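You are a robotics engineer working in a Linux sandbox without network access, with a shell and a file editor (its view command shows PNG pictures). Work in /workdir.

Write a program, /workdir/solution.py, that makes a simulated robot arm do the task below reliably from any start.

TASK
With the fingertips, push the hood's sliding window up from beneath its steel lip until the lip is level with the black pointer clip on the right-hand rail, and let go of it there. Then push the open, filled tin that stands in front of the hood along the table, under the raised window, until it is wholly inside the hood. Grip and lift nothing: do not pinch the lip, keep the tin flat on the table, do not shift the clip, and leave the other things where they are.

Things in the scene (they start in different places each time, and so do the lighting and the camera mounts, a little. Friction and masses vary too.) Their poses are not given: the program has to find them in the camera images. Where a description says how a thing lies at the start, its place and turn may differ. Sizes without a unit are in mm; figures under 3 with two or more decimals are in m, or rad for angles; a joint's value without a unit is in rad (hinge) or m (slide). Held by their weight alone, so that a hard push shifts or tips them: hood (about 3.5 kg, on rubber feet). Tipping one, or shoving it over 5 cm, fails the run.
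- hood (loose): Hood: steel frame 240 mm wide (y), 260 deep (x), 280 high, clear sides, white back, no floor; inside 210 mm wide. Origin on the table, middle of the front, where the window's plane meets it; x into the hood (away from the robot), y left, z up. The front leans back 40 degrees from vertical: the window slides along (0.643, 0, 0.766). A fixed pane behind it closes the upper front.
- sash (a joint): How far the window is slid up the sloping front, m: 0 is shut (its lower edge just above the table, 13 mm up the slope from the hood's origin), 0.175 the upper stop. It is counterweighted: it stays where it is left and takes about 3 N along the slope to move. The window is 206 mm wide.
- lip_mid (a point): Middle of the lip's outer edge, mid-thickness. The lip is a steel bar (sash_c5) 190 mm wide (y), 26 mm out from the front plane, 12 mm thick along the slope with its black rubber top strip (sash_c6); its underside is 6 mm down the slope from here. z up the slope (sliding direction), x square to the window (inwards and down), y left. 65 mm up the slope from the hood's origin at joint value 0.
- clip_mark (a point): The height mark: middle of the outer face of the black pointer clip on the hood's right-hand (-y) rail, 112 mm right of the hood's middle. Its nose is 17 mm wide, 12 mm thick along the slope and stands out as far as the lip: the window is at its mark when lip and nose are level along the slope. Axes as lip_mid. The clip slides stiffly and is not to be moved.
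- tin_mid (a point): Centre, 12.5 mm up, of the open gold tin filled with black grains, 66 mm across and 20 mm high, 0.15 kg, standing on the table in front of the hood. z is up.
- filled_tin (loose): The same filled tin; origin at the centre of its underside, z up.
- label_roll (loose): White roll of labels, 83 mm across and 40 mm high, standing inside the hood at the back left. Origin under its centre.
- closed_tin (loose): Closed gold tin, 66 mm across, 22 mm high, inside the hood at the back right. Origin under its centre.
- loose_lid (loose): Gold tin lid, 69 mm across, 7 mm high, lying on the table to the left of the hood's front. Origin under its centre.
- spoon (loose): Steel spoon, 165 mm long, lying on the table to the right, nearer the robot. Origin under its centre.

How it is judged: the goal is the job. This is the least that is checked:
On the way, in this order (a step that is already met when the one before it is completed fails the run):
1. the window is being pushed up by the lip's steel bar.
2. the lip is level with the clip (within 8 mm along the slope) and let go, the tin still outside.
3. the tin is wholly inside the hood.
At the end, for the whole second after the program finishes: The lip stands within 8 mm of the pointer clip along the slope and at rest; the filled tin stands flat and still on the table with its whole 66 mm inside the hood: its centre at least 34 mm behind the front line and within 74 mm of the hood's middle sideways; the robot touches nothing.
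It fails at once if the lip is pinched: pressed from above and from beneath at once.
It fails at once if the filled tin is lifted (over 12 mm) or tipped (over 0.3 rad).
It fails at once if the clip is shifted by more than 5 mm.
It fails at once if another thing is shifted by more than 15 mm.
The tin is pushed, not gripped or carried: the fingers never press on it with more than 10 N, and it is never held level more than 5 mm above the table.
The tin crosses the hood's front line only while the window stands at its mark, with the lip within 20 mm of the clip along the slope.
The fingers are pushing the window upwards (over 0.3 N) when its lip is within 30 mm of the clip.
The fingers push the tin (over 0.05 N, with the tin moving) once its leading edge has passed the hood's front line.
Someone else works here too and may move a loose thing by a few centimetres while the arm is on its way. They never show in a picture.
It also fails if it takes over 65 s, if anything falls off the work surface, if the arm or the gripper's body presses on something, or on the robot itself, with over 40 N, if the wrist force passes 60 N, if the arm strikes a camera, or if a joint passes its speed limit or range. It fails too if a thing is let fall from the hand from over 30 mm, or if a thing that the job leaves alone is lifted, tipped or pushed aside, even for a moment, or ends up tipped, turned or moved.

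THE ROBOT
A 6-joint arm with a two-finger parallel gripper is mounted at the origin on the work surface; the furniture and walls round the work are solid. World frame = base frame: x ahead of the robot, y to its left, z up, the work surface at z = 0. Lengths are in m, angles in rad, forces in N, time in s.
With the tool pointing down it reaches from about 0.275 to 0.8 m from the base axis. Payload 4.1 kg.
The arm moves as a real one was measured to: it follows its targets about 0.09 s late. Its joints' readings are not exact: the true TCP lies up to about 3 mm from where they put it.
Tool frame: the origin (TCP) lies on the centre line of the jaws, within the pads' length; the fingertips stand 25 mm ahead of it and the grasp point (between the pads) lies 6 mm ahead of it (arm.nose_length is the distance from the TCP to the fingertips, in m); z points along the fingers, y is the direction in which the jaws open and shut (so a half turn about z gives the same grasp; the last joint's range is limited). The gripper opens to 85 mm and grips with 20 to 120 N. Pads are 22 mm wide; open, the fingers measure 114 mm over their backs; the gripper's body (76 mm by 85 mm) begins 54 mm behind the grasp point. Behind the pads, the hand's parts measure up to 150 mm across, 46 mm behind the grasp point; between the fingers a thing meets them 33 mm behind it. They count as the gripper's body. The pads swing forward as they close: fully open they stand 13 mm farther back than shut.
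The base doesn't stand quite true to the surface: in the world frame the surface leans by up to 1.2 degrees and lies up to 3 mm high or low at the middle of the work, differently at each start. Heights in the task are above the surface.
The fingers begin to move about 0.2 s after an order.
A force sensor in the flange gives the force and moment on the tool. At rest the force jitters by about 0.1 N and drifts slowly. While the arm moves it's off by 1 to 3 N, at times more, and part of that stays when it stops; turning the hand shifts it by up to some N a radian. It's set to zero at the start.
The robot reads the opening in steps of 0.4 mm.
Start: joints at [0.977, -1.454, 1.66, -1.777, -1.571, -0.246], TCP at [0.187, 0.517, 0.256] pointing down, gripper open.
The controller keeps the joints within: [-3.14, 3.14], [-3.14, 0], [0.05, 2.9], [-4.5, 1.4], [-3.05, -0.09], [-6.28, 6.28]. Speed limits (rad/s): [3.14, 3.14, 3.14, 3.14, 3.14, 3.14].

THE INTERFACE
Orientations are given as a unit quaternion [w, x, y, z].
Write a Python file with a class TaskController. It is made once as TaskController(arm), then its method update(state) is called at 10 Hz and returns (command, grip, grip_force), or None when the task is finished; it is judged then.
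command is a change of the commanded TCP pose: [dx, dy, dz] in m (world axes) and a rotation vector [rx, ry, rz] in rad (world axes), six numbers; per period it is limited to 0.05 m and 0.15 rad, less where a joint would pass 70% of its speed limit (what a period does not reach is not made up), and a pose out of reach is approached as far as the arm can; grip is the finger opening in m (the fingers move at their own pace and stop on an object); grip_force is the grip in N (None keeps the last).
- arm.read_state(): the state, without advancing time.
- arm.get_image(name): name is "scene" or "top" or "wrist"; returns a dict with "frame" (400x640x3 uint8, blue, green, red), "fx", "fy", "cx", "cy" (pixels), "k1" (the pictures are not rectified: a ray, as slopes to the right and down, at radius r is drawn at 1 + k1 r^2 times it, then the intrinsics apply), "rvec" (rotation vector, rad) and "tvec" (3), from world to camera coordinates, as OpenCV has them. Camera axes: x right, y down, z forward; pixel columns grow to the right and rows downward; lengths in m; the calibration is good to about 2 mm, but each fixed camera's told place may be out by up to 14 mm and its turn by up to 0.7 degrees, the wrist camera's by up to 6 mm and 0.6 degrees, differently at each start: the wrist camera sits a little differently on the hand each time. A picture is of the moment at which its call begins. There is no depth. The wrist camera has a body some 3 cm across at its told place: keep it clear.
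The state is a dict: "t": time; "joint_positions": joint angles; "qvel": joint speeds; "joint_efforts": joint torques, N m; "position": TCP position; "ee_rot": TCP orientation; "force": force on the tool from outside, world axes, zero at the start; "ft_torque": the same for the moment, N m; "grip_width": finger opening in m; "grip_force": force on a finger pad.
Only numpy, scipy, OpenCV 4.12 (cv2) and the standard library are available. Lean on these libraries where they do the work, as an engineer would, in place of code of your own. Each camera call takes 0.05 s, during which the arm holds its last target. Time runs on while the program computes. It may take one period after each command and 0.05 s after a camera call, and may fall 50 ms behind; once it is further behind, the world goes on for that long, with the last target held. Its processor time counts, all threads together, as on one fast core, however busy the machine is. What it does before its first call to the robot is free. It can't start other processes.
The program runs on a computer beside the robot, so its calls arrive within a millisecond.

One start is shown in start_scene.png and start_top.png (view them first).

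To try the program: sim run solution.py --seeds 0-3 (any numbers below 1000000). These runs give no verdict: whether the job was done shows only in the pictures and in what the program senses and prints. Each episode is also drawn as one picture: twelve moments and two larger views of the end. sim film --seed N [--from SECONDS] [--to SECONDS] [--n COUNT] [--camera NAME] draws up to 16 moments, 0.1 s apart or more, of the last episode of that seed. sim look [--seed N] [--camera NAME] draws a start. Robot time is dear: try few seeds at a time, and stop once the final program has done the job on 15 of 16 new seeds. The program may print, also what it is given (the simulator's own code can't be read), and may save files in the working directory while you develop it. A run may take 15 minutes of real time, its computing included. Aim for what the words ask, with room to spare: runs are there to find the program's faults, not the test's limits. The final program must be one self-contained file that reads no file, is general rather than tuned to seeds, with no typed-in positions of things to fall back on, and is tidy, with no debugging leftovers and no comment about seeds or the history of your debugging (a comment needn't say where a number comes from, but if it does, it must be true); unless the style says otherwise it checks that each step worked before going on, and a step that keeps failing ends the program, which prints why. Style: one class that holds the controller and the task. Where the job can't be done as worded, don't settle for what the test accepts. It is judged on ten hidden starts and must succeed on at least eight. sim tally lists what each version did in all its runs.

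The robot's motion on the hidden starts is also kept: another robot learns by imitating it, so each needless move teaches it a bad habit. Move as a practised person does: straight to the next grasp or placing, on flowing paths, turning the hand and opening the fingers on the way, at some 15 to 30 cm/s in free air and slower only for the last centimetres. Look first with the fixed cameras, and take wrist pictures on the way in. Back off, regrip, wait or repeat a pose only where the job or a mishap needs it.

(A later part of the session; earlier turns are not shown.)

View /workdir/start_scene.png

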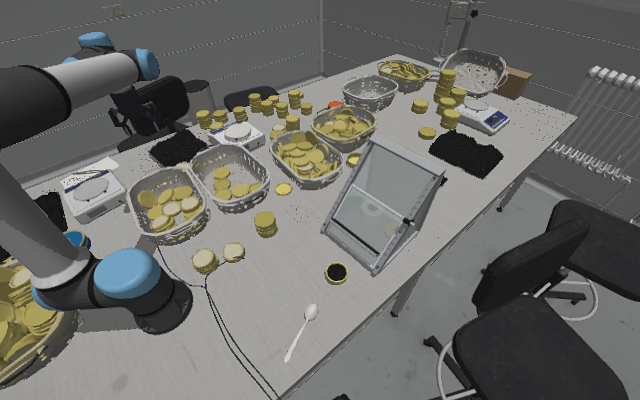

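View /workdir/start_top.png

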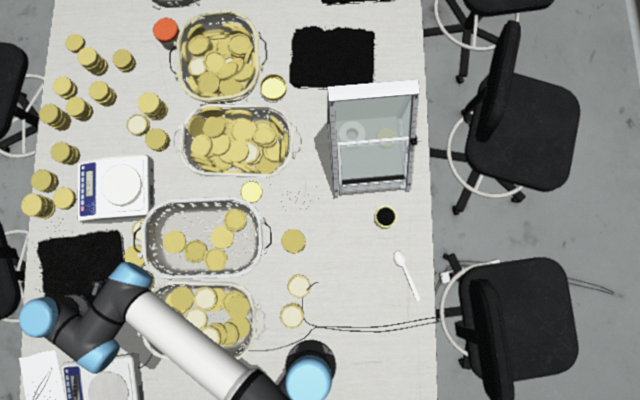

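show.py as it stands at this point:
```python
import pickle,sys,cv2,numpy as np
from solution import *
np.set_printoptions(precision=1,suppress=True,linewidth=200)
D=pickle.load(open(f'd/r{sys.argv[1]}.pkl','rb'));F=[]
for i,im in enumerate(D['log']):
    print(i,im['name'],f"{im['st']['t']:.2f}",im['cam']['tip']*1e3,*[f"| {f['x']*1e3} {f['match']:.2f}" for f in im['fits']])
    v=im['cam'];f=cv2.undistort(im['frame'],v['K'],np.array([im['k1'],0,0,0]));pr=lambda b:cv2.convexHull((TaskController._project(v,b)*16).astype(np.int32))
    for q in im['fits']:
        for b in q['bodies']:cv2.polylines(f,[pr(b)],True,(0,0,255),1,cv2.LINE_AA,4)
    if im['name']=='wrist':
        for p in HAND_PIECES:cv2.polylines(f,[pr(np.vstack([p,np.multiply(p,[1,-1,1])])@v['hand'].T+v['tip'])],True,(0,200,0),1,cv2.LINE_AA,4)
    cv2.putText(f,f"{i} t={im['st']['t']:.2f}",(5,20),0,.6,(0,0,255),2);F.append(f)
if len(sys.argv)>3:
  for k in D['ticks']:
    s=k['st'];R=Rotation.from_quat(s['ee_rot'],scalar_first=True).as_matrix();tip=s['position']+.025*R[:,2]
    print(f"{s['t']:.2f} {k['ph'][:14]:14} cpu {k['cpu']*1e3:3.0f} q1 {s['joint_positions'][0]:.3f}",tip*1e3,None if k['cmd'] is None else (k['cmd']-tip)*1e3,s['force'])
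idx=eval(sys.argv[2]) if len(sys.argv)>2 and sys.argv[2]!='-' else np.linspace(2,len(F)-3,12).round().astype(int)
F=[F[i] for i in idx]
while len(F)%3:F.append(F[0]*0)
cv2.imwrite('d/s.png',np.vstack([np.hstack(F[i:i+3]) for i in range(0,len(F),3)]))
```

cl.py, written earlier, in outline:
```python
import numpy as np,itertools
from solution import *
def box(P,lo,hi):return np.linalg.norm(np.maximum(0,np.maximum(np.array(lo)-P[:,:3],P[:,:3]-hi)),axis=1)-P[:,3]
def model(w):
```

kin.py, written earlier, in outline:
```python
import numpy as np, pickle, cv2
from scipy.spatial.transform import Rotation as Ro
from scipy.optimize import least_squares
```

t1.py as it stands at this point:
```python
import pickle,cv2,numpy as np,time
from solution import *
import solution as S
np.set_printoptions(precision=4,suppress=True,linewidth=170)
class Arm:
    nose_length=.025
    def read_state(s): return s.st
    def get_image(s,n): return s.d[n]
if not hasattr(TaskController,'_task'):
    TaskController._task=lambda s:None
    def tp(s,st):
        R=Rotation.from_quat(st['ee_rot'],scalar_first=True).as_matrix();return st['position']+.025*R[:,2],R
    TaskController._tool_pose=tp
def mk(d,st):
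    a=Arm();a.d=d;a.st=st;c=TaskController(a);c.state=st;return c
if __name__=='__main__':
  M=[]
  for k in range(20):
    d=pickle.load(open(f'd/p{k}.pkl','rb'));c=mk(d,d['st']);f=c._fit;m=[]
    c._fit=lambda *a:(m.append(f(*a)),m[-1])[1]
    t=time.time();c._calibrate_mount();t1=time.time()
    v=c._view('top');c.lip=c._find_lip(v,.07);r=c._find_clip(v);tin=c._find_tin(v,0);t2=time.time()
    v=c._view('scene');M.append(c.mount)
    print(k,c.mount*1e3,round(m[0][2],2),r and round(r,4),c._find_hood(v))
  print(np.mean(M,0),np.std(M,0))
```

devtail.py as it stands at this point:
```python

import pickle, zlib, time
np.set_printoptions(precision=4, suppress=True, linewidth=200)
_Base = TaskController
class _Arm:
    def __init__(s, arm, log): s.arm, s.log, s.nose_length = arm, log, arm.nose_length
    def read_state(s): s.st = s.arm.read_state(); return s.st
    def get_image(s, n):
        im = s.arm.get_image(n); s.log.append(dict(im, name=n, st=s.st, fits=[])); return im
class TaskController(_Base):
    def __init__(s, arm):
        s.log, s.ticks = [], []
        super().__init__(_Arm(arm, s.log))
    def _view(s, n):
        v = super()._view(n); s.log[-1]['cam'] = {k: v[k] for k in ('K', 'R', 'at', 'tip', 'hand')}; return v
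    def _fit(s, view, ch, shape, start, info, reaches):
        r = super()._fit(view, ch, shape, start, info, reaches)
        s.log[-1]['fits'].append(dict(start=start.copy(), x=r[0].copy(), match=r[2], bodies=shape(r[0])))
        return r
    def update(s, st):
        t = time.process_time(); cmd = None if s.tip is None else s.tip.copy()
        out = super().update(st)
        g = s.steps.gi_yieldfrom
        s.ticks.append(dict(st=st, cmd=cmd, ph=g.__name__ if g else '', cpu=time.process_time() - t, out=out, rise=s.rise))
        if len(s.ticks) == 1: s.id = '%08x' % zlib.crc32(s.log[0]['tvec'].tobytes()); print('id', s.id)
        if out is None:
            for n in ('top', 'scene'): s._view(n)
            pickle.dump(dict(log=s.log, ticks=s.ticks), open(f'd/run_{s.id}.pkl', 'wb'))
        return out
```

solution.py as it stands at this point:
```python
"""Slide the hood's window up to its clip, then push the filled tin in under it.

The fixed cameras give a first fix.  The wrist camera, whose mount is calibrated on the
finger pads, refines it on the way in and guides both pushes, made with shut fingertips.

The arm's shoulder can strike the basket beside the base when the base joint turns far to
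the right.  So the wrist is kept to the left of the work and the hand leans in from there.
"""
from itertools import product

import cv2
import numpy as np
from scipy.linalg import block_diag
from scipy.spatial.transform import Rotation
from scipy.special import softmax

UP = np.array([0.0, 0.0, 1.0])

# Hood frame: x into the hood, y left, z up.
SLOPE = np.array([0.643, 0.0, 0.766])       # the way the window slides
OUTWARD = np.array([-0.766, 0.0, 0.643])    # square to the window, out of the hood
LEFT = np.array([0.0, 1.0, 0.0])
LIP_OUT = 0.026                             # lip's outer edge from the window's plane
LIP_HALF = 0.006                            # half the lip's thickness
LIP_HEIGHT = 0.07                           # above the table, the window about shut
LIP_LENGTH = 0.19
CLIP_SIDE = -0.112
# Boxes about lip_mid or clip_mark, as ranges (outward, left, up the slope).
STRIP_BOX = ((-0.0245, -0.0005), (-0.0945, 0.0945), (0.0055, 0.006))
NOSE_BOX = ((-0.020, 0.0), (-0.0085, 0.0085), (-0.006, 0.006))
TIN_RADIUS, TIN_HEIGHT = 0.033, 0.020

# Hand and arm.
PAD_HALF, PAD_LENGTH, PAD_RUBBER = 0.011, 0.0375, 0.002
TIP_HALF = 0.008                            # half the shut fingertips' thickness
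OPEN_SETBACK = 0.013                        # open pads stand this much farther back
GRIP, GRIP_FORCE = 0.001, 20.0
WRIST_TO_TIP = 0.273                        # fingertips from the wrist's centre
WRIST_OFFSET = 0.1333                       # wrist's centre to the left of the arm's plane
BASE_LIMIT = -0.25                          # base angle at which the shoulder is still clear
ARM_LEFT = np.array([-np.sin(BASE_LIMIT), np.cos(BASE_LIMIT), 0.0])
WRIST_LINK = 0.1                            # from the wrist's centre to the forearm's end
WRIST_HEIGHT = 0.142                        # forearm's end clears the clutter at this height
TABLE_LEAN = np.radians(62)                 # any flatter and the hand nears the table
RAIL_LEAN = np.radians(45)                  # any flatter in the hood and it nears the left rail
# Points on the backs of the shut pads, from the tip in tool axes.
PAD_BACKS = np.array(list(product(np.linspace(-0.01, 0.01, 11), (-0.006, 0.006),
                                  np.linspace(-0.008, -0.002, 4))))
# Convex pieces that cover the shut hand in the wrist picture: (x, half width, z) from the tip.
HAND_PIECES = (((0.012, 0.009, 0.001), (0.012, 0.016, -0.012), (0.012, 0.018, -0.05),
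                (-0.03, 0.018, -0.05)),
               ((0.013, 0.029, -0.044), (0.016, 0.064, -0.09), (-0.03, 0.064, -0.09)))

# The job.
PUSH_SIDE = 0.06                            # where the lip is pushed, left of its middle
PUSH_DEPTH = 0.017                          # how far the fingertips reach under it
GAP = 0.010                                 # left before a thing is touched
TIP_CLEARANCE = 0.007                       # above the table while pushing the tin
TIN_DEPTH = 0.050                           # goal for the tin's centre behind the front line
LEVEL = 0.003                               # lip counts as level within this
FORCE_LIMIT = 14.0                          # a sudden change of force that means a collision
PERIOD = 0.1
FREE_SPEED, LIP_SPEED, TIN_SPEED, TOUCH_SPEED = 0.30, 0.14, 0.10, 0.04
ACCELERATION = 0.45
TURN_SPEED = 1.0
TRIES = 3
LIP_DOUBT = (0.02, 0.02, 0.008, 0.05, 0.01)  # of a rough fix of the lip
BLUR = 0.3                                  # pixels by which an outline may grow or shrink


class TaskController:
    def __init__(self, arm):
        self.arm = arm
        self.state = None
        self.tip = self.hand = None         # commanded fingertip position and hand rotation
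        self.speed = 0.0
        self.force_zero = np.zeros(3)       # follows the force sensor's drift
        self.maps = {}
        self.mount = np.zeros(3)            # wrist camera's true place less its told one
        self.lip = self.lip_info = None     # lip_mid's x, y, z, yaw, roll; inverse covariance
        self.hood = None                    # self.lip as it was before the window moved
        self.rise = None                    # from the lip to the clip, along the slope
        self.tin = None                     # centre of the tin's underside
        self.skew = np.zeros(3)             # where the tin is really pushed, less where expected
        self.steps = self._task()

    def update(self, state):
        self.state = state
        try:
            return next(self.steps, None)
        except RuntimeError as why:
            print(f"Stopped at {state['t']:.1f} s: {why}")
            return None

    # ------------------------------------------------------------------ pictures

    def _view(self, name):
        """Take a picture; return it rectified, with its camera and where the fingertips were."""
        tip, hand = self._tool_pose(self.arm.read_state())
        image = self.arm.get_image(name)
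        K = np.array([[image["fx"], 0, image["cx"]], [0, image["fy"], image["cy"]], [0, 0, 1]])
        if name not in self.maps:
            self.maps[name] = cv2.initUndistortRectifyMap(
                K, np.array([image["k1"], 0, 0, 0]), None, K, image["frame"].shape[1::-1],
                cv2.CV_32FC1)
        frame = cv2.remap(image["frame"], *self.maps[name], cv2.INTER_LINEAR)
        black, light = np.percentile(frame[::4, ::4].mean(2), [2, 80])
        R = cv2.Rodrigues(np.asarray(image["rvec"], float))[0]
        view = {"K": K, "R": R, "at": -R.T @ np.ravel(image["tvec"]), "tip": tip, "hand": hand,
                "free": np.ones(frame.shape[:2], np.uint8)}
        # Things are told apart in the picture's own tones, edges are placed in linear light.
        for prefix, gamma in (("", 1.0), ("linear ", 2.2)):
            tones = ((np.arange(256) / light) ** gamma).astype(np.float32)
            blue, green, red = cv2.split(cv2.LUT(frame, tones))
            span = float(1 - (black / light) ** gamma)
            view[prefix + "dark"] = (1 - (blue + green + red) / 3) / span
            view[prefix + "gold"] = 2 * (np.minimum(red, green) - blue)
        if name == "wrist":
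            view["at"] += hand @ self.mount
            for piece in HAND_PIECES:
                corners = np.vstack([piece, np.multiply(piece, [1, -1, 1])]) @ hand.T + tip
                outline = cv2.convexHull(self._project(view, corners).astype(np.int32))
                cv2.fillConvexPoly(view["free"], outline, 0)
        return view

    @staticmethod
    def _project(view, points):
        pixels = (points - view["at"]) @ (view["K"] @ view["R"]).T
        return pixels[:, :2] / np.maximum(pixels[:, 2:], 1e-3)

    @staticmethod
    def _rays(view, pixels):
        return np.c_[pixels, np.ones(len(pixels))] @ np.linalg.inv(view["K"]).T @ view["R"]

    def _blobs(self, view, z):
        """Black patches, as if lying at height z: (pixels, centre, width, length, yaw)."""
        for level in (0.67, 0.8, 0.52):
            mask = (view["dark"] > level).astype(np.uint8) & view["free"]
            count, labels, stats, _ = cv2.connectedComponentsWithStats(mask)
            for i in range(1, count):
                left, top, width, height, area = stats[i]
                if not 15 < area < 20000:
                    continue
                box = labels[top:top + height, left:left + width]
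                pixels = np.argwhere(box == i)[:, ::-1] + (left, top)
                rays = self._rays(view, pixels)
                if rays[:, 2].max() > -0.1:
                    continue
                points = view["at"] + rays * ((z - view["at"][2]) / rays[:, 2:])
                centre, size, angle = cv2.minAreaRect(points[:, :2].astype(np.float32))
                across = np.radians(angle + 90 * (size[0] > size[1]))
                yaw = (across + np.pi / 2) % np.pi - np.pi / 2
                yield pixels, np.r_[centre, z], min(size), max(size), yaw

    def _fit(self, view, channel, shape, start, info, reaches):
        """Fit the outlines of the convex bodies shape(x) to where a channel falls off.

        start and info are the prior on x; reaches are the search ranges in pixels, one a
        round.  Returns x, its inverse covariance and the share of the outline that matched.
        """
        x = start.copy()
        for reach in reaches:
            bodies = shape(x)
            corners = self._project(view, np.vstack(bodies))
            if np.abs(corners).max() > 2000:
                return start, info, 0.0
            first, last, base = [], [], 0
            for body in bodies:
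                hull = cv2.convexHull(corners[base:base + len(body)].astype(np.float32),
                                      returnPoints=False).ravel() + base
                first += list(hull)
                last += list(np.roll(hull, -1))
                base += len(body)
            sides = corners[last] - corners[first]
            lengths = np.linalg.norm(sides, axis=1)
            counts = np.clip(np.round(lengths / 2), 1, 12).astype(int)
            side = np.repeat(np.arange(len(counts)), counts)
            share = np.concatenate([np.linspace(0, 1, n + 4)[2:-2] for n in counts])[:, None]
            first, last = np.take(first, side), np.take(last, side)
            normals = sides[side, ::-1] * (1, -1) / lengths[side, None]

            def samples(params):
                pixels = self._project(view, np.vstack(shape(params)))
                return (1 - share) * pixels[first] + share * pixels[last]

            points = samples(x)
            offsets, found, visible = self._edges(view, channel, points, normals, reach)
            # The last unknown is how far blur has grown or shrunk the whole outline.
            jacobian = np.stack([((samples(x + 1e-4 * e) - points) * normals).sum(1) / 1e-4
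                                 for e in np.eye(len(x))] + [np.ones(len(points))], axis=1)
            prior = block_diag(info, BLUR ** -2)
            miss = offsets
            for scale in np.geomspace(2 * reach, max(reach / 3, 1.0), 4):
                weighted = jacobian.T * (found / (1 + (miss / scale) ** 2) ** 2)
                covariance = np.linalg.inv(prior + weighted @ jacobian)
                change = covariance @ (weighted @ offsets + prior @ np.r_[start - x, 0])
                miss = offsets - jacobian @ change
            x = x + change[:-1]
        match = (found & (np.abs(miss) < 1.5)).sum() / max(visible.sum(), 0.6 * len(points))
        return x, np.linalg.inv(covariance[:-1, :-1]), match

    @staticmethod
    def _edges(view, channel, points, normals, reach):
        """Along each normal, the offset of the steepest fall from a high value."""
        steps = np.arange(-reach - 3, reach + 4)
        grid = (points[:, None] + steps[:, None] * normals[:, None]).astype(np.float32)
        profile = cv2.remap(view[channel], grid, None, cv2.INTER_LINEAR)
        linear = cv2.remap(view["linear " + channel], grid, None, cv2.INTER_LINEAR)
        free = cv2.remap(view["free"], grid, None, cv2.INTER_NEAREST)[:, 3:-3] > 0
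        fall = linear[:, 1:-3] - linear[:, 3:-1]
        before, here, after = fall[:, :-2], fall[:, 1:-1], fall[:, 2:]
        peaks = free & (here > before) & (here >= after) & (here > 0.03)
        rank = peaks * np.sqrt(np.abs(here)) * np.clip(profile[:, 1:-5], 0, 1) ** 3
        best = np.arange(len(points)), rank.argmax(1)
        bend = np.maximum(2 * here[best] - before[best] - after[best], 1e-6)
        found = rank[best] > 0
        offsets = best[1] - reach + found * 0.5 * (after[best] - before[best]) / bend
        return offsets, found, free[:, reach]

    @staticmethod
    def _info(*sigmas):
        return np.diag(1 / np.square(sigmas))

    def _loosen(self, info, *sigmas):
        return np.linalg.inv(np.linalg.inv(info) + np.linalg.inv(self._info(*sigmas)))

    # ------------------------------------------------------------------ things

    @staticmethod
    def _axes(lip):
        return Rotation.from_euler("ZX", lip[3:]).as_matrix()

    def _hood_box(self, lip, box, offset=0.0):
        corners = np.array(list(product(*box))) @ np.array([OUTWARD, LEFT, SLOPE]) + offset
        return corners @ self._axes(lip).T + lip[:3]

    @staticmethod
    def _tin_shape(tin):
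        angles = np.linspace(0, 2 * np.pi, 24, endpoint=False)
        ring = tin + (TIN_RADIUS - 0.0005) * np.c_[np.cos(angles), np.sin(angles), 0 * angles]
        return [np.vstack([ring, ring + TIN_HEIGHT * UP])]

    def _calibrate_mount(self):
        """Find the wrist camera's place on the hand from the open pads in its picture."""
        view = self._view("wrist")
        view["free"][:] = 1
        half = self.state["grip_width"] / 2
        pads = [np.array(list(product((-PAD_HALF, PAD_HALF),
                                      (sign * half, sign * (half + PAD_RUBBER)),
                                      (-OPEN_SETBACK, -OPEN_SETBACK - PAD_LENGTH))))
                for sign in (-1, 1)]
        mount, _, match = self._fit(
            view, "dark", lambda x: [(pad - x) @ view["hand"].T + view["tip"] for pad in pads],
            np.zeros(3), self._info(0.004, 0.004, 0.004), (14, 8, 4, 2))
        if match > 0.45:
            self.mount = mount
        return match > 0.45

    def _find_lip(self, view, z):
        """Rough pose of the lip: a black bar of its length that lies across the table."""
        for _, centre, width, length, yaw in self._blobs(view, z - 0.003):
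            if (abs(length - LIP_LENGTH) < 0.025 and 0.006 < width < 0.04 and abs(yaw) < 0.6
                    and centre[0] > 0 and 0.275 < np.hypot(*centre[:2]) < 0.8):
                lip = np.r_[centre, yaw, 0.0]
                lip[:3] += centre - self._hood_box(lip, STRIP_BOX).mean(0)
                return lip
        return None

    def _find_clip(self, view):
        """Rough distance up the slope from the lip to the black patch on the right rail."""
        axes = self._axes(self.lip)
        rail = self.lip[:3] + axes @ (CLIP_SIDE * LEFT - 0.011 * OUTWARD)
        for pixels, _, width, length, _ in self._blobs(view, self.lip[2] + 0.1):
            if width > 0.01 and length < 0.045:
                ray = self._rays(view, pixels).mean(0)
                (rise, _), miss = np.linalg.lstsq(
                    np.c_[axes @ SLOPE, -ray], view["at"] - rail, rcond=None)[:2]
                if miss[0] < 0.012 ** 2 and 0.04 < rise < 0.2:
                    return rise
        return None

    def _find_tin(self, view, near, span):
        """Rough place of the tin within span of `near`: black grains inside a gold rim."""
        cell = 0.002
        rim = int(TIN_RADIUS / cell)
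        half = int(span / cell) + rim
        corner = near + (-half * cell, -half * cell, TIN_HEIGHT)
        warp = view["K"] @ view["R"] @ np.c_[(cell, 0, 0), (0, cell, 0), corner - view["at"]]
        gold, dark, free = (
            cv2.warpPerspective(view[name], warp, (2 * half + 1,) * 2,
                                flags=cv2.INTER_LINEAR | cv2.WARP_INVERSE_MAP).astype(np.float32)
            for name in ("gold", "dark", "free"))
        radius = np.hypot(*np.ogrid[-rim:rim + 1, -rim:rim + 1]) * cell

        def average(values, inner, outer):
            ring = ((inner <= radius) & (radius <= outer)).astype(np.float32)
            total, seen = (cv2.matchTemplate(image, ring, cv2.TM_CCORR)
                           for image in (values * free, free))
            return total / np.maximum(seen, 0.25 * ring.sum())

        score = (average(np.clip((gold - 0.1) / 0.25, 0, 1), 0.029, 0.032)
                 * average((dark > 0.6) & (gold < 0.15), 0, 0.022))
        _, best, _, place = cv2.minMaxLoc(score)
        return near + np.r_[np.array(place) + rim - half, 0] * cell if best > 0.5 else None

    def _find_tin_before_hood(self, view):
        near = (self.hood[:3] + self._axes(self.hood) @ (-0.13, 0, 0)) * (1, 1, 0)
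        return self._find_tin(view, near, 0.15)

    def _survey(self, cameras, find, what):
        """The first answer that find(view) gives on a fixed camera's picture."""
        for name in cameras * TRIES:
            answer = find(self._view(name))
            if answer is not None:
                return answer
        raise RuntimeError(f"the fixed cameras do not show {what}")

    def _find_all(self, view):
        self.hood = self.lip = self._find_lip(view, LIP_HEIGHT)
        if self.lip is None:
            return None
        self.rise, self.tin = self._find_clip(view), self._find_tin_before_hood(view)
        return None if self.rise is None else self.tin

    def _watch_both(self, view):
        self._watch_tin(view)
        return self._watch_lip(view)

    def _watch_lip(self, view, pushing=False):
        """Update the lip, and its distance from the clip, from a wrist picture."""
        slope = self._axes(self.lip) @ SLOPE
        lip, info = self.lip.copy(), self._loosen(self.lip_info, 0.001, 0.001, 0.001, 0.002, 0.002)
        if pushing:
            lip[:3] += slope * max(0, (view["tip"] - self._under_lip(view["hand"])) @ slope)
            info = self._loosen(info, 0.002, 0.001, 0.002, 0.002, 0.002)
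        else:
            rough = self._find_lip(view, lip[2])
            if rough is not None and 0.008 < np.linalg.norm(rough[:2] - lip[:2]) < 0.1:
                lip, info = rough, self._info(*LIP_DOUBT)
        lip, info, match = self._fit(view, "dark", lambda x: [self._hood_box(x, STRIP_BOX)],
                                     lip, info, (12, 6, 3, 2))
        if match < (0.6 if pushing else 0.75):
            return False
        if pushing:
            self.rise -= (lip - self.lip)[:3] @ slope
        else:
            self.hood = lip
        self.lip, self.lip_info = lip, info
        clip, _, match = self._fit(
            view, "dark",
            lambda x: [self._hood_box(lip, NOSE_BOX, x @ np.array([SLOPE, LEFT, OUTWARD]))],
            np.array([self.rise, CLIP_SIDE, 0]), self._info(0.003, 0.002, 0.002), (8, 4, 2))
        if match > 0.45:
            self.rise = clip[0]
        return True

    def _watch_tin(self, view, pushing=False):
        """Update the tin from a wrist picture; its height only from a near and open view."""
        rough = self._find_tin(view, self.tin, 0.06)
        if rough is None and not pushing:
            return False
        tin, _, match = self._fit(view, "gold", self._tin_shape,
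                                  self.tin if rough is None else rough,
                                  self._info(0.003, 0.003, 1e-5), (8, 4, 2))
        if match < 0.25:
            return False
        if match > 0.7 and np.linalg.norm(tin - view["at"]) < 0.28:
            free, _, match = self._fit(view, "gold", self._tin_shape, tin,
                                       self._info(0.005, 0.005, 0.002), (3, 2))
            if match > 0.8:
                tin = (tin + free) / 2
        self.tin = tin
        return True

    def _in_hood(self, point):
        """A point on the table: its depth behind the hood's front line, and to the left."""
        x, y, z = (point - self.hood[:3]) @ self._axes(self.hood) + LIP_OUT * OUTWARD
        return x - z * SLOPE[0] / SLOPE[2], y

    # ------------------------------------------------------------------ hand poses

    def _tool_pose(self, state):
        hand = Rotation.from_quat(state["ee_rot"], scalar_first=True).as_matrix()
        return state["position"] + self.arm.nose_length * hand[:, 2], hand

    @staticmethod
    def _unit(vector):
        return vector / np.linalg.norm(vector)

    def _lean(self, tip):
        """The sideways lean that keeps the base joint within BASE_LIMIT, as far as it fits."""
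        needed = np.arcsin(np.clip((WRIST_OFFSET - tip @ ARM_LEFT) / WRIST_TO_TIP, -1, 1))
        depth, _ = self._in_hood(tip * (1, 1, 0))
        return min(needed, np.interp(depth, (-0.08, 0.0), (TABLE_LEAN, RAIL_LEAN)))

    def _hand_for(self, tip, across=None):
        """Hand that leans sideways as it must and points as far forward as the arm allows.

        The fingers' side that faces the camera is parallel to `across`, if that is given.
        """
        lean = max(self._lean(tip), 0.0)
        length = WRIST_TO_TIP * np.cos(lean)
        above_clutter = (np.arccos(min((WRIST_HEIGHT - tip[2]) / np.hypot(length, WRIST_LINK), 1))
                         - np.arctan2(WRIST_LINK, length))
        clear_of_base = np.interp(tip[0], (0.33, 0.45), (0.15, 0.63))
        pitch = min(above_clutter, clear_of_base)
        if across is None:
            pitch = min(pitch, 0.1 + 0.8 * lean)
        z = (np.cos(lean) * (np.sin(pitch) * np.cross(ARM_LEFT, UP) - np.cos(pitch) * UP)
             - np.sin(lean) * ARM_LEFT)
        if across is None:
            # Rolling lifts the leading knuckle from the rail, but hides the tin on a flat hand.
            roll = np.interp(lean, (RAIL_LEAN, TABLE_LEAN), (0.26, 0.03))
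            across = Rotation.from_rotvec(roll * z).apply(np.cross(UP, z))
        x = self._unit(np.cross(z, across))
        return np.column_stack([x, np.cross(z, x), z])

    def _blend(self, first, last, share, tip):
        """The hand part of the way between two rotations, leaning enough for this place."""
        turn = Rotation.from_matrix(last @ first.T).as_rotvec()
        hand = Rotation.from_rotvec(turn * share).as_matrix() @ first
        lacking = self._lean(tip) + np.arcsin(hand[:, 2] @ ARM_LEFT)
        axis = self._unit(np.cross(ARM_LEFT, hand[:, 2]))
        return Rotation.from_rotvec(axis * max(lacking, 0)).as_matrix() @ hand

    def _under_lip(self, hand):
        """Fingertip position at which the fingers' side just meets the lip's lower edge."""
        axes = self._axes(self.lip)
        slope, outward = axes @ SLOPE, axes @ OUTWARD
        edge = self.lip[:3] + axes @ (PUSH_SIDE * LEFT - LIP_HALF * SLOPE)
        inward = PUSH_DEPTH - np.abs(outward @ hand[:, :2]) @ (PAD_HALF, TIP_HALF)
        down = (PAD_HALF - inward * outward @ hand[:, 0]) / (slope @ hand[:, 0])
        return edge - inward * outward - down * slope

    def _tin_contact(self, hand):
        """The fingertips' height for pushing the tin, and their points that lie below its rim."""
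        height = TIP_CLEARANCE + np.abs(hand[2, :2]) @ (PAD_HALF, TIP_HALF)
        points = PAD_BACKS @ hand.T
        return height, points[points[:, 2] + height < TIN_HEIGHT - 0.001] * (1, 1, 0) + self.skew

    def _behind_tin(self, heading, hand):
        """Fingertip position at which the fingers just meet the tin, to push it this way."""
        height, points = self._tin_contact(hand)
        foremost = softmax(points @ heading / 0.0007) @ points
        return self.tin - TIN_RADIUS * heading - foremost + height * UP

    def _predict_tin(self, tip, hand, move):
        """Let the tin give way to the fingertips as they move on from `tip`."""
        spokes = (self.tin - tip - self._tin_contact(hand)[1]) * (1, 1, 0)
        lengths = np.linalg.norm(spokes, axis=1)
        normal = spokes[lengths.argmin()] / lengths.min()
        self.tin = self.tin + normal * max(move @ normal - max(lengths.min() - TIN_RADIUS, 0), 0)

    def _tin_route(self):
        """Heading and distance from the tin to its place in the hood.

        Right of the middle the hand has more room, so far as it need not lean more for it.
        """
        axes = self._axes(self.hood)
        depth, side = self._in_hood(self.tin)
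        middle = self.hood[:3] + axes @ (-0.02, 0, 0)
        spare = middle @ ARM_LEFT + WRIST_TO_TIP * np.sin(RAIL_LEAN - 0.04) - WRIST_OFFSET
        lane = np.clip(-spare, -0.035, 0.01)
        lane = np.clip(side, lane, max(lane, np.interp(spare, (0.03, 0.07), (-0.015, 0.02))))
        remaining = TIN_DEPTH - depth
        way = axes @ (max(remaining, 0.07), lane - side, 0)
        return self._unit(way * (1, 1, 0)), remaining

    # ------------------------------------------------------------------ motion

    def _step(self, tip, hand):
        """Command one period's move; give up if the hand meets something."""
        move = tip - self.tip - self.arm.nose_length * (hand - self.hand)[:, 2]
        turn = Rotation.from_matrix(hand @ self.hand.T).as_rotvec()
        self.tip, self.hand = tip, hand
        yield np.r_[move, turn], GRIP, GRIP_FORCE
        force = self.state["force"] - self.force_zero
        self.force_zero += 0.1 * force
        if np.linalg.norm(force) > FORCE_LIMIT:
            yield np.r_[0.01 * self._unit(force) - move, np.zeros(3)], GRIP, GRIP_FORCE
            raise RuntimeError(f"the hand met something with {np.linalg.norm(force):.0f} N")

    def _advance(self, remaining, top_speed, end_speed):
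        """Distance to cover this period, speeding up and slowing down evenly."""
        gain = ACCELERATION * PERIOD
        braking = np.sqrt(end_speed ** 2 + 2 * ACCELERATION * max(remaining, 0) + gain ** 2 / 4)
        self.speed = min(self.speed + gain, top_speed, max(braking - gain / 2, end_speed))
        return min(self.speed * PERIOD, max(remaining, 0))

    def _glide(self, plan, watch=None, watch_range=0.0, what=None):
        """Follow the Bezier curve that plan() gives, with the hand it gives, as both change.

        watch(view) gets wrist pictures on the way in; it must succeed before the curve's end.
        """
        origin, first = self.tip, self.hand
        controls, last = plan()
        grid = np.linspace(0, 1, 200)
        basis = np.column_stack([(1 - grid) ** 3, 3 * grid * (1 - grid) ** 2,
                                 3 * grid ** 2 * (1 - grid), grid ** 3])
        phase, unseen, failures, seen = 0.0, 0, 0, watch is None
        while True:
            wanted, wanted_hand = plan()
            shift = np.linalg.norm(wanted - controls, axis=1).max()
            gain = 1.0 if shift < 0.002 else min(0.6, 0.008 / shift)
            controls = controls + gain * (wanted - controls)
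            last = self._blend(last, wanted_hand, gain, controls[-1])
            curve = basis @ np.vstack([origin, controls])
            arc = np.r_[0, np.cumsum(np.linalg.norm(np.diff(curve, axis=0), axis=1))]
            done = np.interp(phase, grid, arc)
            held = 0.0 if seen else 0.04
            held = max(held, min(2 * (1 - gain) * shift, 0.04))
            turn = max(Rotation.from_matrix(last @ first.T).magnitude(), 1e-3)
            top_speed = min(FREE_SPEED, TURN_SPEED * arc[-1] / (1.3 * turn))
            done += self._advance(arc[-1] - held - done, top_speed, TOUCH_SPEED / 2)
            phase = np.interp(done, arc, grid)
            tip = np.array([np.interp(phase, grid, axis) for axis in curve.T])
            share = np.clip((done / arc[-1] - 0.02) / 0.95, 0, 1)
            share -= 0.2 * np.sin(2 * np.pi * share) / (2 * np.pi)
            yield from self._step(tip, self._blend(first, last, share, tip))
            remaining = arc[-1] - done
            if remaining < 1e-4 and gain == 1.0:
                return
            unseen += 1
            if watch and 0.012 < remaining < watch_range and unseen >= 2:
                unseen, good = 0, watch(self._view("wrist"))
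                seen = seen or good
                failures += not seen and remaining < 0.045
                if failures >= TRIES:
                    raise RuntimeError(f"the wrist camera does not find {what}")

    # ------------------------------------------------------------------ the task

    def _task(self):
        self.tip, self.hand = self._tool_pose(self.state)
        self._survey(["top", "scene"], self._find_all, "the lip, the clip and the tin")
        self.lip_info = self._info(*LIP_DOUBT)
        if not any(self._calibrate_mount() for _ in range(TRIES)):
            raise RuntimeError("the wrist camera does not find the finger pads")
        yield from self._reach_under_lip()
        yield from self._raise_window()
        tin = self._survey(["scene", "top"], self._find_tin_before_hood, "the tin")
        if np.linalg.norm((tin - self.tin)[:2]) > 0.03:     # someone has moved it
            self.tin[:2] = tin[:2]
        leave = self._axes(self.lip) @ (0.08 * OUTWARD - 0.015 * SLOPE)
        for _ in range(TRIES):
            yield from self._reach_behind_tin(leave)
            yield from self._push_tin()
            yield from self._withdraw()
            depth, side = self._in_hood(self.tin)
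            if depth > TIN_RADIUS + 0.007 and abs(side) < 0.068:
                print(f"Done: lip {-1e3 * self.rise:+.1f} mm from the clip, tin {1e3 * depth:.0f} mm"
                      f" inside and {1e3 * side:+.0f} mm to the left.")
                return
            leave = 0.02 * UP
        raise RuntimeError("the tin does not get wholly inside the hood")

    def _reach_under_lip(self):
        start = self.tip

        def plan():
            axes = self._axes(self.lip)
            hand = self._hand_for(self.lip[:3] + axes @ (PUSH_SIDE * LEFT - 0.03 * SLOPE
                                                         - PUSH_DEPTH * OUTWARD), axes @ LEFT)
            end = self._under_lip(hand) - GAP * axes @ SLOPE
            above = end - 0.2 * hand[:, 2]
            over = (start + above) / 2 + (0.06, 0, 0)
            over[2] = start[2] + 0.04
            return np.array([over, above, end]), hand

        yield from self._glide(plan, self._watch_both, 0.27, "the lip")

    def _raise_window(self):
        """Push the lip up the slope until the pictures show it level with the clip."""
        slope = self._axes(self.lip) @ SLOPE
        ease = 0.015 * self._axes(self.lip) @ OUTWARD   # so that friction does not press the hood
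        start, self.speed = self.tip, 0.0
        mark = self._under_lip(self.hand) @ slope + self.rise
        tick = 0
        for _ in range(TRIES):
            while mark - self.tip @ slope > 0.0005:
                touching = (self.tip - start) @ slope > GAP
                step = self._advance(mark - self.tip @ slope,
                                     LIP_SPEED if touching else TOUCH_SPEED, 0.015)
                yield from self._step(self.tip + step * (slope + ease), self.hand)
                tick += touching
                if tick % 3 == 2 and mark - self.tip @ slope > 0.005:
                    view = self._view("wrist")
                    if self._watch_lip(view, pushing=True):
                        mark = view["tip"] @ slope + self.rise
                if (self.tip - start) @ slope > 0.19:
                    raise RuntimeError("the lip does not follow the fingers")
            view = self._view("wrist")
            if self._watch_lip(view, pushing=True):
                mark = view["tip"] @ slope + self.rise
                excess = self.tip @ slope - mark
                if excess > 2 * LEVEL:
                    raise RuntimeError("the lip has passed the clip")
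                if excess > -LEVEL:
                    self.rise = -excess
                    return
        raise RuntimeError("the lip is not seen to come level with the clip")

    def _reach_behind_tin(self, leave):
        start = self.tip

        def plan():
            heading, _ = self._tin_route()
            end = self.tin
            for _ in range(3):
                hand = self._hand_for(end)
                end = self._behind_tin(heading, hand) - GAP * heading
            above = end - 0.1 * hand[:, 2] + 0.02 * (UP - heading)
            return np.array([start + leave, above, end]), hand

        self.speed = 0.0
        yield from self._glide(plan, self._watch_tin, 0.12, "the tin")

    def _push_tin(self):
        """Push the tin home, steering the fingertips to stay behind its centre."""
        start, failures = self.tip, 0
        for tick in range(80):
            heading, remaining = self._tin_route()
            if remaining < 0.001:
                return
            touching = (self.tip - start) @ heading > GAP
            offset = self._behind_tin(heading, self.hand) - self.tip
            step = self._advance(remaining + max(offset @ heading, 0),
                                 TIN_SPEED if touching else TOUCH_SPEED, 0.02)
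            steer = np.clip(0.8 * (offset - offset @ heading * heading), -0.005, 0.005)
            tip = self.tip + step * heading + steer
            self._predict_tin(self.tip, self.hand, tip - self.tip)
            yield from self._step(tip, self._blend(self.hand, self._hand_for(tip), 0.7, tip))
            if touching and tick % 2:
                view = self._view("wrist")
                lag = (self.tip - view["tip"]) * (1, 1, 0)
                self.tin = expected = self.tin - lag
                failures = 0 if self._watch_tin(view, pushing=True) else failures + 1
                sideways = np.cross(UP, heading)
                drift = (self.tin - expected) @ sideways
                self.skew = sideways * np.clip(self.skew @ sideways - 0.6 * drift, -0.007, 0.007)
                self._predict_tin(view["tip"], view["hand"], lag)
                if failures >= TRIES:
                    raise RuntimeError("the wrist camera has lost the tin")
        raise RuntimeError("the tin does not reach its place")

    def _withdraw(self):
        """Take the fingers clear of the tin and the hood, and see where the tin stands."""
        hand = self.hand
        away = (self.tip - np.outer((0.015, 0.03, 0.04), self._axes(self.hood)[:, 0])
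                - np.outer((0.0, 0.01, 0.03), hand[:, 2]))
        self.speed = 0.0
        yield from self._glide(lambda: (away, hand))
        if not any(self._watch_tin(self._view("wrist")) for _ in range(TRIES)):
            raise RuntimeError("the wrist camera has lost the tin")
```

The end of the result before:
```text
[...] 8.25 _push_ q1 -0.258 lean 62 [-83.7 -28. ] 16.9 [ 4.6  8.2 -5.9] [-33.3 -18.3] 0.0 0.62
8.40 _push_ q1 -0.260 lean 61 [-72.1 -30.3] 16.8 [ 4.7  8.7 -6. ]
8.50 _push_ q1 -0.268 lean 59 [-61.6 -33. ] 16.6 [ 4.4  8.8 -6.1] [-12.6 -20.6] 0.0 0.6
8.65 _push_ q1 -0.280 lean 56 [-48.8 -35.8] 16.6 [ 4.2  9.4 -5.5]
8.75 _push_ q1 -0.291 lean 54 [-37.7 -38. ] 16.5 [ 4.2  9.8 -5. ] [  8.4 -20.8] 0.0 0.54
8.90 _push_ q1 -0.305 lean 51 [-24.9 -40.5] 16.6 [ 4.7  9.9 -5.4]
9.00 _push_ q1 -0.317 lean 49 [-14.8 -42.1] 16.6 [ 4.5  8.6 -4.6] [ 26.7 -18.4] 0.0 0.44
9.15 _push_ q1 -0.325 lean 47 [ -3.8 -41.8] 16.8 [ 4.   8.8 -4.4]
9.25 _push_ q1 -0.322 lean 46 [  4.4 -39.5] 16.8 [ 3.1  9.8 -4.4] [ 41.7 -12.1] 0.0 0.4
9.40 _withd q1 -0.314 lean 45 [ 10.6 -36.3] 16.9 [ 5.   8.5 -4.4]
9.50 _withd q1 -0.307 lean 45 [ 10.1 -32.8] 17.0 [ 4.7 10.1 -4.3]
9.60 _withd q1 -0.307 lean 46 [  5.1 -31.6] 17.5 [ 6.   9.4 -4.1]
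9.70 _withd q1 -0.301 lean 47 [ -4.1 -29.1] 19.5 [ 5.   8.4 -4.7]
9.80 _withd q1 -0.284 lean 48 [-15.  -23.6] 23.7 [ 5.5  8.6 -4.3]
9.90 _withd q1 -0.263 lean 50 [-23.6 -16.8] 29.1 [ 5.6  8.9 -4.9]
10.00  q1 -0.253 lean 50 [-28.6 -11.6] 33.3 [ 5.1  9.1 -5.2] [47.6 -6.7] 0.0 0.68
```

```bash
cd /workdir; python3 show.py 9 "range(2,8)" | head -12; cat > cl2.py <<'E'
import pickle,sys,numpy as np
from solution import *
from cl import model,box,B
from kin import fk
np.set_printoptions(precision=0,suppress=True)
def seg(a,b,r,n=8):return np.c_[np.linspace(a,b,n),np.full(n,r)]
for sd in sys.argv[1:]:
  D=pickle.load(open(f'd/r{sd}.pkl','rb'));T={round(k['st']['t'],2):k['ph'] for k in D['ticks']}
  hood=[f['x'] for i in D['log'] if T.get(round(i['st']['t'],2))=='_reach_under_lip' for f in i['fits'] if len(f['x'])==5][-1]
  H=TaskController._axes(hood);s=(hood[2]-.0167)/.766;O=hood[:3]-H@(s*SLOPE+.026*OUTWARD);loc=model(0)[0];R_=[]
  for k in D['ticks']:
    st=k['st'];R=Rotation.from_quat(st['ee_rot'],scalar_first=True).as_matrix();tip=st['position']+.025*R[:,2];q=st['joint_positions'];_,P=fk(q,.1483,True);z=R[:,2];n=np.array([-np.sin(q[0]),np.cos(q[0]),0]);j5=(P[4]-P[3])/.0997
    al=np.vstack([np.c_[loc[:,:3]@R.T+tip,loc[:,3]],seg(P[4]-.03*z,P[4]+.13*z,.045),seg(P[3]-.03*j5,P[4],.045),seg(P[2]-.03*n,P[3],.045)])
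    h=np.c_[(al[:,:3]-O)@H@B,al[:,3]]
    R_.append([box(h,(-.012,.105,0),(.007,.12,.37)).min(),min(box(al,*b).min() for b in[((.33,.01,0),(.41,.09,.065)),((.12,-.01,0),(.28,.09,.05)),((.02,.155,0),(.25,.5,.12)),((.26,.14,0),(.48,.5,.12)),((.33,.115,0),(.42,.5,.12)),((.56,.06,0),(.75,.4,.12))]),q[0]])
  R_=np.array(R_);print(sd,'rail,clutter,q1',R_.min(0)*1e3,[D['ticks'][i]['ph'] for i in R_.argmin(0)])
E
python3 cl2.py 1 2 3 4 5 8 9 10 11
```

View /workdir/d/s.png

```text
0 top 0.00 [187.4 517.  231.3]
1 wrist 0.05 [187.4 517.  231.3] | [ 0.2 -2.5  0.9] 0.66
2 wrist 2.40 [474.4  25.8 166.5] | [ 435.1 -246.5    0. ] 0.92 | [ 545.6 -233.2   86.9  -79.5  -14.8] 0.98 | [ 106.9 -113.8    3.7] 0.70
3 wrist 2.65 [490.2 -22.8 147.8] | [ 435.2 -245.8    0. ] 0.92 | [ 544.4 -249.2   86.9  -85.7   -1. ] 0.95 | [ 108.7 -111.5   -1.7] 0.71
4 wrist 2.90 [500.4 -70.8 129.8] | [ 434.9 -246.6    0. ] 0.57 | [ 544.8 -251.7   86.   -87.8   -3.3] 0.93 | [ 108.9 -111.4   -2. ] 0.77
5 wrist 3.15 [ 513.9 -120.8  104.7] | [ 545.6 -255.3   83.9  -90.1   -7.5] 0.96 | [ 109.5 -111.4   -2. ] 0.75
6 wrist 3.40 [ 526.4 -160.9   79.2] | [ 546.3 -257.9   82.   -92.1  -13.2] 0.98 | [ 109.9 -111.4   -2. ] 0.74
7 wrist 4.25 [ 551.9 -198.2   70.2] | [ 555.  -261.9   89.6  -91.1  -21.8] 0.96 | [  98.2 -111.3   -1.2] 0.77
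8 wrist 4.60 [ 577.6 -200.2  101.8] | [ 581.1 -265.2  119.3  -90.3  -26.5] 0.96 | [  58.5 -111.5   -0.5] 0.76
9 wrist 4.95 [ 603.5 -202.2  133.8] | [ 607.6 -268.1  149.6  -90.4  -29.3] 0.98 | [  18.  -111.9    0.1] 0.90
10 wrist 5.20 [ 613.5 -202.9  146.2] | [ 618.  -269.3  161.2  -90.2  -30.3] 0.78 | [   1.5 -111.8    0.6] 0.61
11 scene 5.25 [ 614.2 -203.   147.1]
1 rail,clutter,q1 [  31.    4. -252.] ['_withdraw', '_push_tin', '_push_tin']
2 rail,clutter,q1 [  18.   12. -301.] ['_withdraw', '_withdraw', '_withdraw']
3 rail,clutter,q1 [  35.   15. -251.] ['_raise_window', '_push_tin', '_withdraw']
4 rail,clutter,q1 [  36.   16. -251.] ['_reach_under_lip', '_push_tin', '_withdraw']
5 rail,clutter,q1 [  36.   15. -251.] ['_reach_under_lip', '_withdraw', '_raise_window']
8 rail,clutter,q1 [  24.   11. -325.] ['_raise_window', '_push_tin', '_push_tin']
9 rail,clutter,q1 [  15.    0. -435.] ['_raise_window', '', '_withdraw']
10 rail,clutter,q1 [  35.   15. -251.] ['_raise_window', '_push_tin', '_withdraw']
11 rail,clutter,q1 [  37.   24. -252.] ['_reach_under_lip', '_push_tin', '_raise_window']
```

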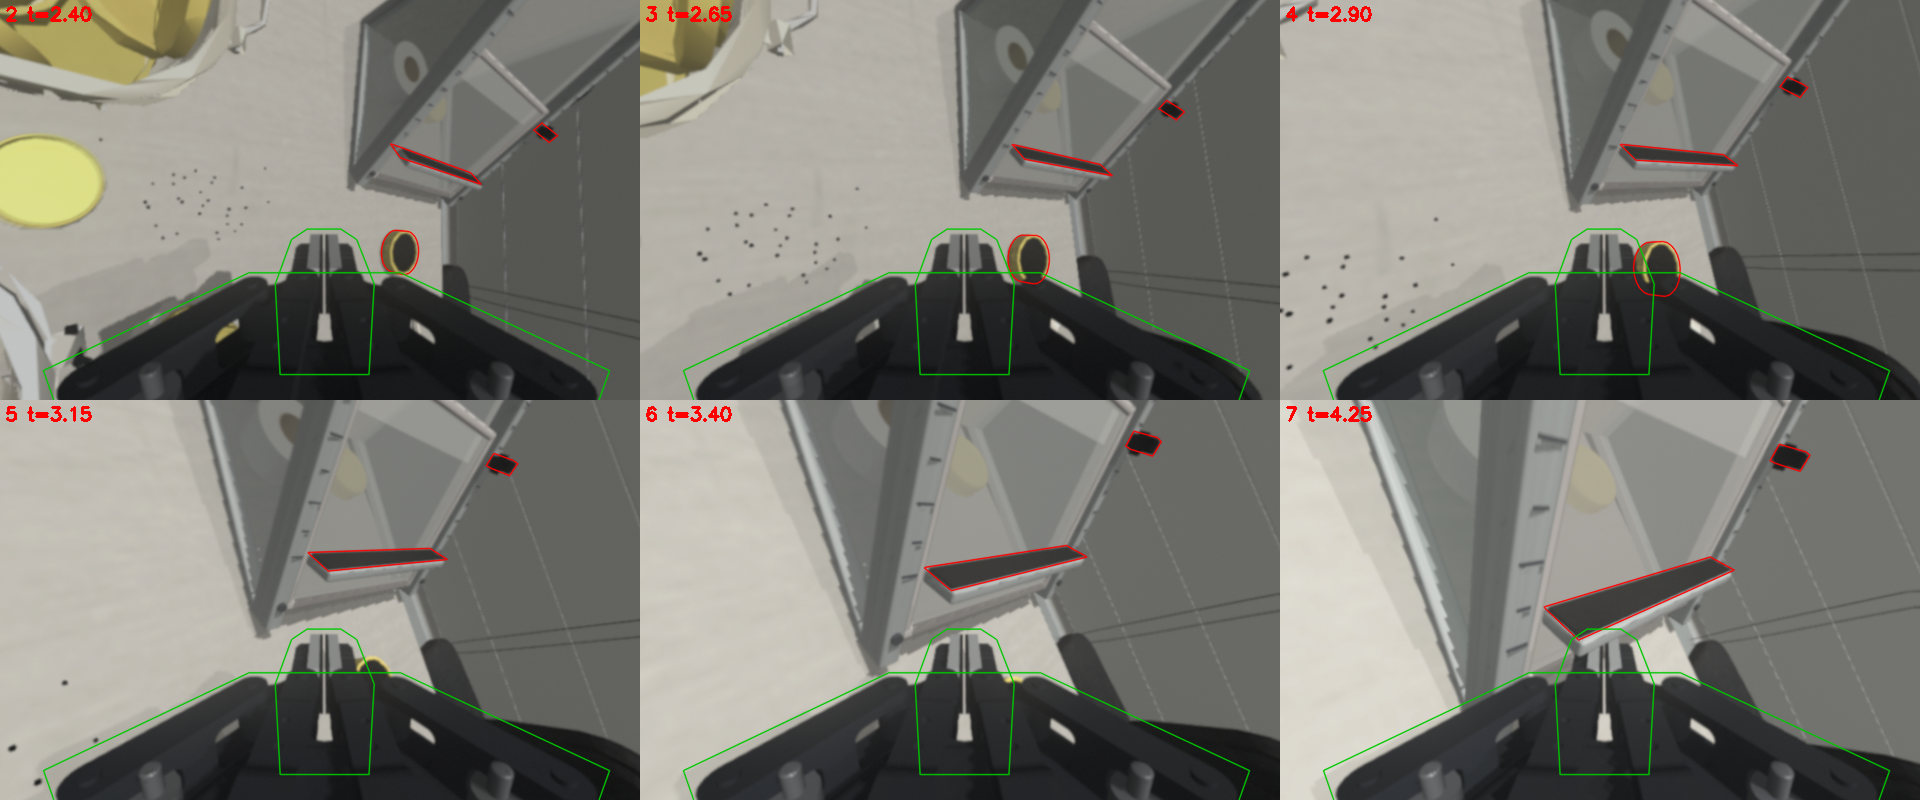

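```bash
cd /workdir; python3 - <<'E'
s=open('solution.py').read()
def rep(a,b):
    global s
    assert s.count(a)==1,(s.count(a),a); s=s.replace(a,b)
def between(a,b,new):
    global s
    i=s.index(a);j=s.index(b,i);s=s[:i]+new+s[j:]
rep("self.lip = self.lip_info = None     # lip_mid's x, y, z, yaw, roll; inverse covariance","self.lip = None                     # lip_mid's x, y and z, the hood's yaw and roll")
rep("        self.lip_info = self._info(*LIP_DOUBT)\n","")
rep("LIP_DOUBT = (0.02, 0.02, 0.008, 0.05, 0.01)  # of a rough fix of the lip\n","")
between("    @staticmethod\n    def _info","    # ------------------------------------------------------------------ things","")
between("        lip, info = self.lip.copy()","        if pushing:\n            self.rise -=",'''        lip, doubt = self.lip * (1, 1, 1, 1, 0), (0.003, 0.003, 0.003, 0.01, 0.008)
        if pushing:
            lip[:3] += slope * max(0, (view["tip"] - self._under_lip(view["hand"])) @ slope)
        else:
            rough = self._find_lip(view, lip[2])
            if rough is not None and 0.008 < np.linalg.norm(rough[:2] - lip[:2]) < 0.1:
                lip, doubt = rough, (0.015, 0.015, 0.005, 0.04, 0.008)
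        lip, match = self._fit(view, "dark", lambda x: [self._hood_box(x, STRIP_BOX)],
                               lip, doubt, (12, 6, 3, 2))
        if match < (0.6 if pushing else 0.75):
            return False
''')
rep("self.lip, self.lip_info = lip, info","self.lip = lip")
rep("def _fit(self, view, channel, shape, start, info, reaches)","def _fit(self, view, channel, shape, start, doubt, reaches)")
rep("""start and info are the prior on x; reaches are the search ranges in pixels, one a
        round.  Returns x, its inverse covariance and the share of the outline that matched.""","""start and doubt are the prior's mean and spread; reaches are the search ranges in
        pixels, one for each round.  Returns x and the share of the outline that matched.""")
rep("return start, info, 0.0","return start, 0.0")
rep("prior = block_diag(info, BLUR ** -2)","prior = np.diag(np.r_[doubt, BLUR] ** -2)")
rep("from scipy.linalg import block_diag\n","")
rep("""                covariance = np.linalg.inv(prior + weighted @ jacobian)
                change = covariance @ (weighted @ offsets + prior @ np.r_[start - x, 0])
""","""                change = np.linalg.solve(prior + weighted @ jacobian,
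                                         weighted @ offsets + prior @ np.r_[start - x, 0])
""")
rep("""        match = (found & (np.abs(miss) < 1.5)).sum() / max(visible.sum(), 0.6 * len(points))
        return x, np.linalg.inv(covariance[:-1, :-1]), match
""","""        return x, (found & (np.abs(miss) < 1.5)).sum() / max(visible.sum(), 0.6 * len(points))
""")
s=s.replace(", _, match = self._fit",", match = self._fit").replace("self._info(","(")
rep("(-0.08, 0.0), (TABLE_LEAN","(-0.045, 0.01), (TABLE_LEAN")
rep("RAIL_LEAN = np.radians(45)","RAIL_LEAN = np.radians(49)")
rep("(RAIL_LEAN, TABLE_LEAN), (0.26, 0.03)","(0.8, TABLE_LEAN), (0.26, 0.03)")
rep("np.sin(RAIL_LEAN - 0.04) - WRIST_OFFSET","np.sin(RAIL_LEAN - 0.14) - WRIST_OFFSET")
rep("lane = np.clip(-spare, -0.035, 0.01)","lane = np.clip(-spare, -0.035, 0.012)")
open('solution.py','w').write(s)
d=open('devtail.py').read().replace("match=r[2]","match=r[1]");open('devtail.py','w').write(d)
E
cat > t6.py <<'E'
from t1 import *
import sys
np.set_printoptions(precision=1)
for sd in sys.argv[1:]:
    R=pickle.load(open(f'd/r{sd}.pkl','rb'));D=R['log'];T={round(k['st']['t'],2):k['ph'] for k in R['ticks']}
    c=mk({'wrist':D[1],'top':D[0]},D[1]['st']);c._calibrate_mount();c._find_all(c._view('top'));o=f'{sd} top rise {c.rise*1e3:.0f} ';B=np.array([OUTWARD,LEFT,SLOPE]);A=[];p=''
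    for im in D[2:]:
        if im['name']!='wrist':break
        c.arm.d={'wrist':im};c.arm.st=im['st'];v=c._view('wrist');push=T[round(im['st']['t'],2)]!='_reach_under_lip';ok=c._watch_lip(v,push);ax=c._axes(c.lip)
        if push:p+=f" {ok*1}{B@((v['tip']-c._under_lip(v['hand']))@ax)*1e3} mark {(v['tip']@ax@SLOPE+c.rise-c.hood[:3]@ax@SLOPE)*1e3:.1f}"
        else:A.append(c.lip.copy())
    print(o,*[(B@((a-A[-1])[:3]@ax)*1e3).round() for a in A[:-1]],'|',p)
E
python3 t6.py 0 1 2 3 4 5 6 8 9 10 11
```

```text
0 top rise 136  [3. 5. 0.] [3. 4. 0.] [ 2.  3. -0.] [ 1.  1. -0.] |  1[1.  0.9 2.1] mark 115.2 1[1.  1.1 2. ] mark 115.2 1[1.1 1.3 2. ] mark 115.2 1[1.3 1.7 2.2] mark 116.9
1 top rise 126  [ 2.  2. -2.] [ 2.  3. -1.] [ 2.  1. -1.] [ 1.  1. -0.] |  1[1.  0.3 0.1] mark 103.0 1[2.1 1.3 0.6] mark 105.3 1[2.9 1.8 0.9] mark 105.7 1[3.9 2.1 1.2] mark 106.1
2 top rise 128  [-1. -4. -2.] [-0. -3. -2.] [-0. -2. -1.] [-0. -1. -1.] |  1[0.4 0.4 1.5] mark 106.4 1[0.7 0.5 1.5] mark 106.9 1[1.1 0.9 1.7] mark 107.2 1[1.5 1.2 1.9] mark 106.7
3 top rise 122  [6. 7. 0.] [5. 6. 0.] [3. 4. 0.] [1. 1. 0.] |  1[ 0.1 -0.8  0.4] mark 102.1 1[ 0.  -0.8  0.4] mark 104.9 1[0.4 0.6 0.7] mark 105.2 1[0.6 0.7 0.7] mark 105.2
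4 top rise 116  [ 2.  5. -1.] [ 2.  4. -0.] [ 2.  3. -0.] [ 1.  1. -0.] |  1[ 0.4 -0.9  0. ] mark 96.0 1[ 0.7 -0.9  0.1] mark 96.0 1[ 1.3 -0.4  0.3] mark 96.3 1[ 1.9 -0.2  0.6] mark 97.4
5 top rise 121  [6. 3. 0.] [4. 2. 0.] [ 2.  1. -0.] [ 0. -0. -0.] |  1[ 2.1 -0.6  1.8] mark 103.5 1[ 2.3 -0.4  1.9] mark 105.6 1[ 2.2 -0.5  1.8] mark 105.5 1[ 2.3 -0.4  1.8] mark 105.5
6 top rise 112  [-10.  -7.  -5.] [-7. -5. -5.] [-5. -3. -3.] [-2. -1. -2.] |  1[0.5 0.1 0.9] mark 91.0 1[1.  0.4 1. ] mark 91.0 1[1.5 0.6 1.2] mark 92.0 1[2.1 0.8 1.4] mark 91.8
8 top rise 104  [ -5. -10.  -5.] [-4. -7. -4.] [-3. -4. -3.] [-1. -2. -1.] |  1[-0.2 -0.3  0.3] mark 82.8 1[ 0.5 -0.2  0.6] mark 83.1 1[ 1.9 -0.1  1.2] mark 83.8
9 top rise 105  [-13.   4.  -6.] [-5. -8. -3.] [-4. -6. -2.] [-2. -3. -1.] |  1[1.8 3.1 1.1] mark 92.2 1[2.5 3.  1.2] mark 92.7 1[3.9 3.2 1.6] mark 93.7 1[4.6 3.  1.7] mark 93.5
10 top rise 114  [-4. -2. -3.] [-3. -1. -3.] [-2. -0. -2.] [-1.  0. -1.] |  1[-0.3 -1.3  0.6] mark 92.4 1[ 0.3 -1.   0.9] mark 93.3 1[ 0.8 -0.7  0.8] mark 93.5 1[ 1.6 -0.6  0.9] mark 93.5
11 top rise 142  [ 5. -1.  1.] [ 5. -0.  1.] [ 3. -1.  1.] [ 1. -1. -0.] |  1[-0.  -1.5 -0.3] mark 122.4 1[-0.3 -1.5 -0.5] mark 122.2 1[-0.6 -1.6 -0.6] mark 124.9 1[-0.6 -1.7 -0.6] mark 124.9
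```

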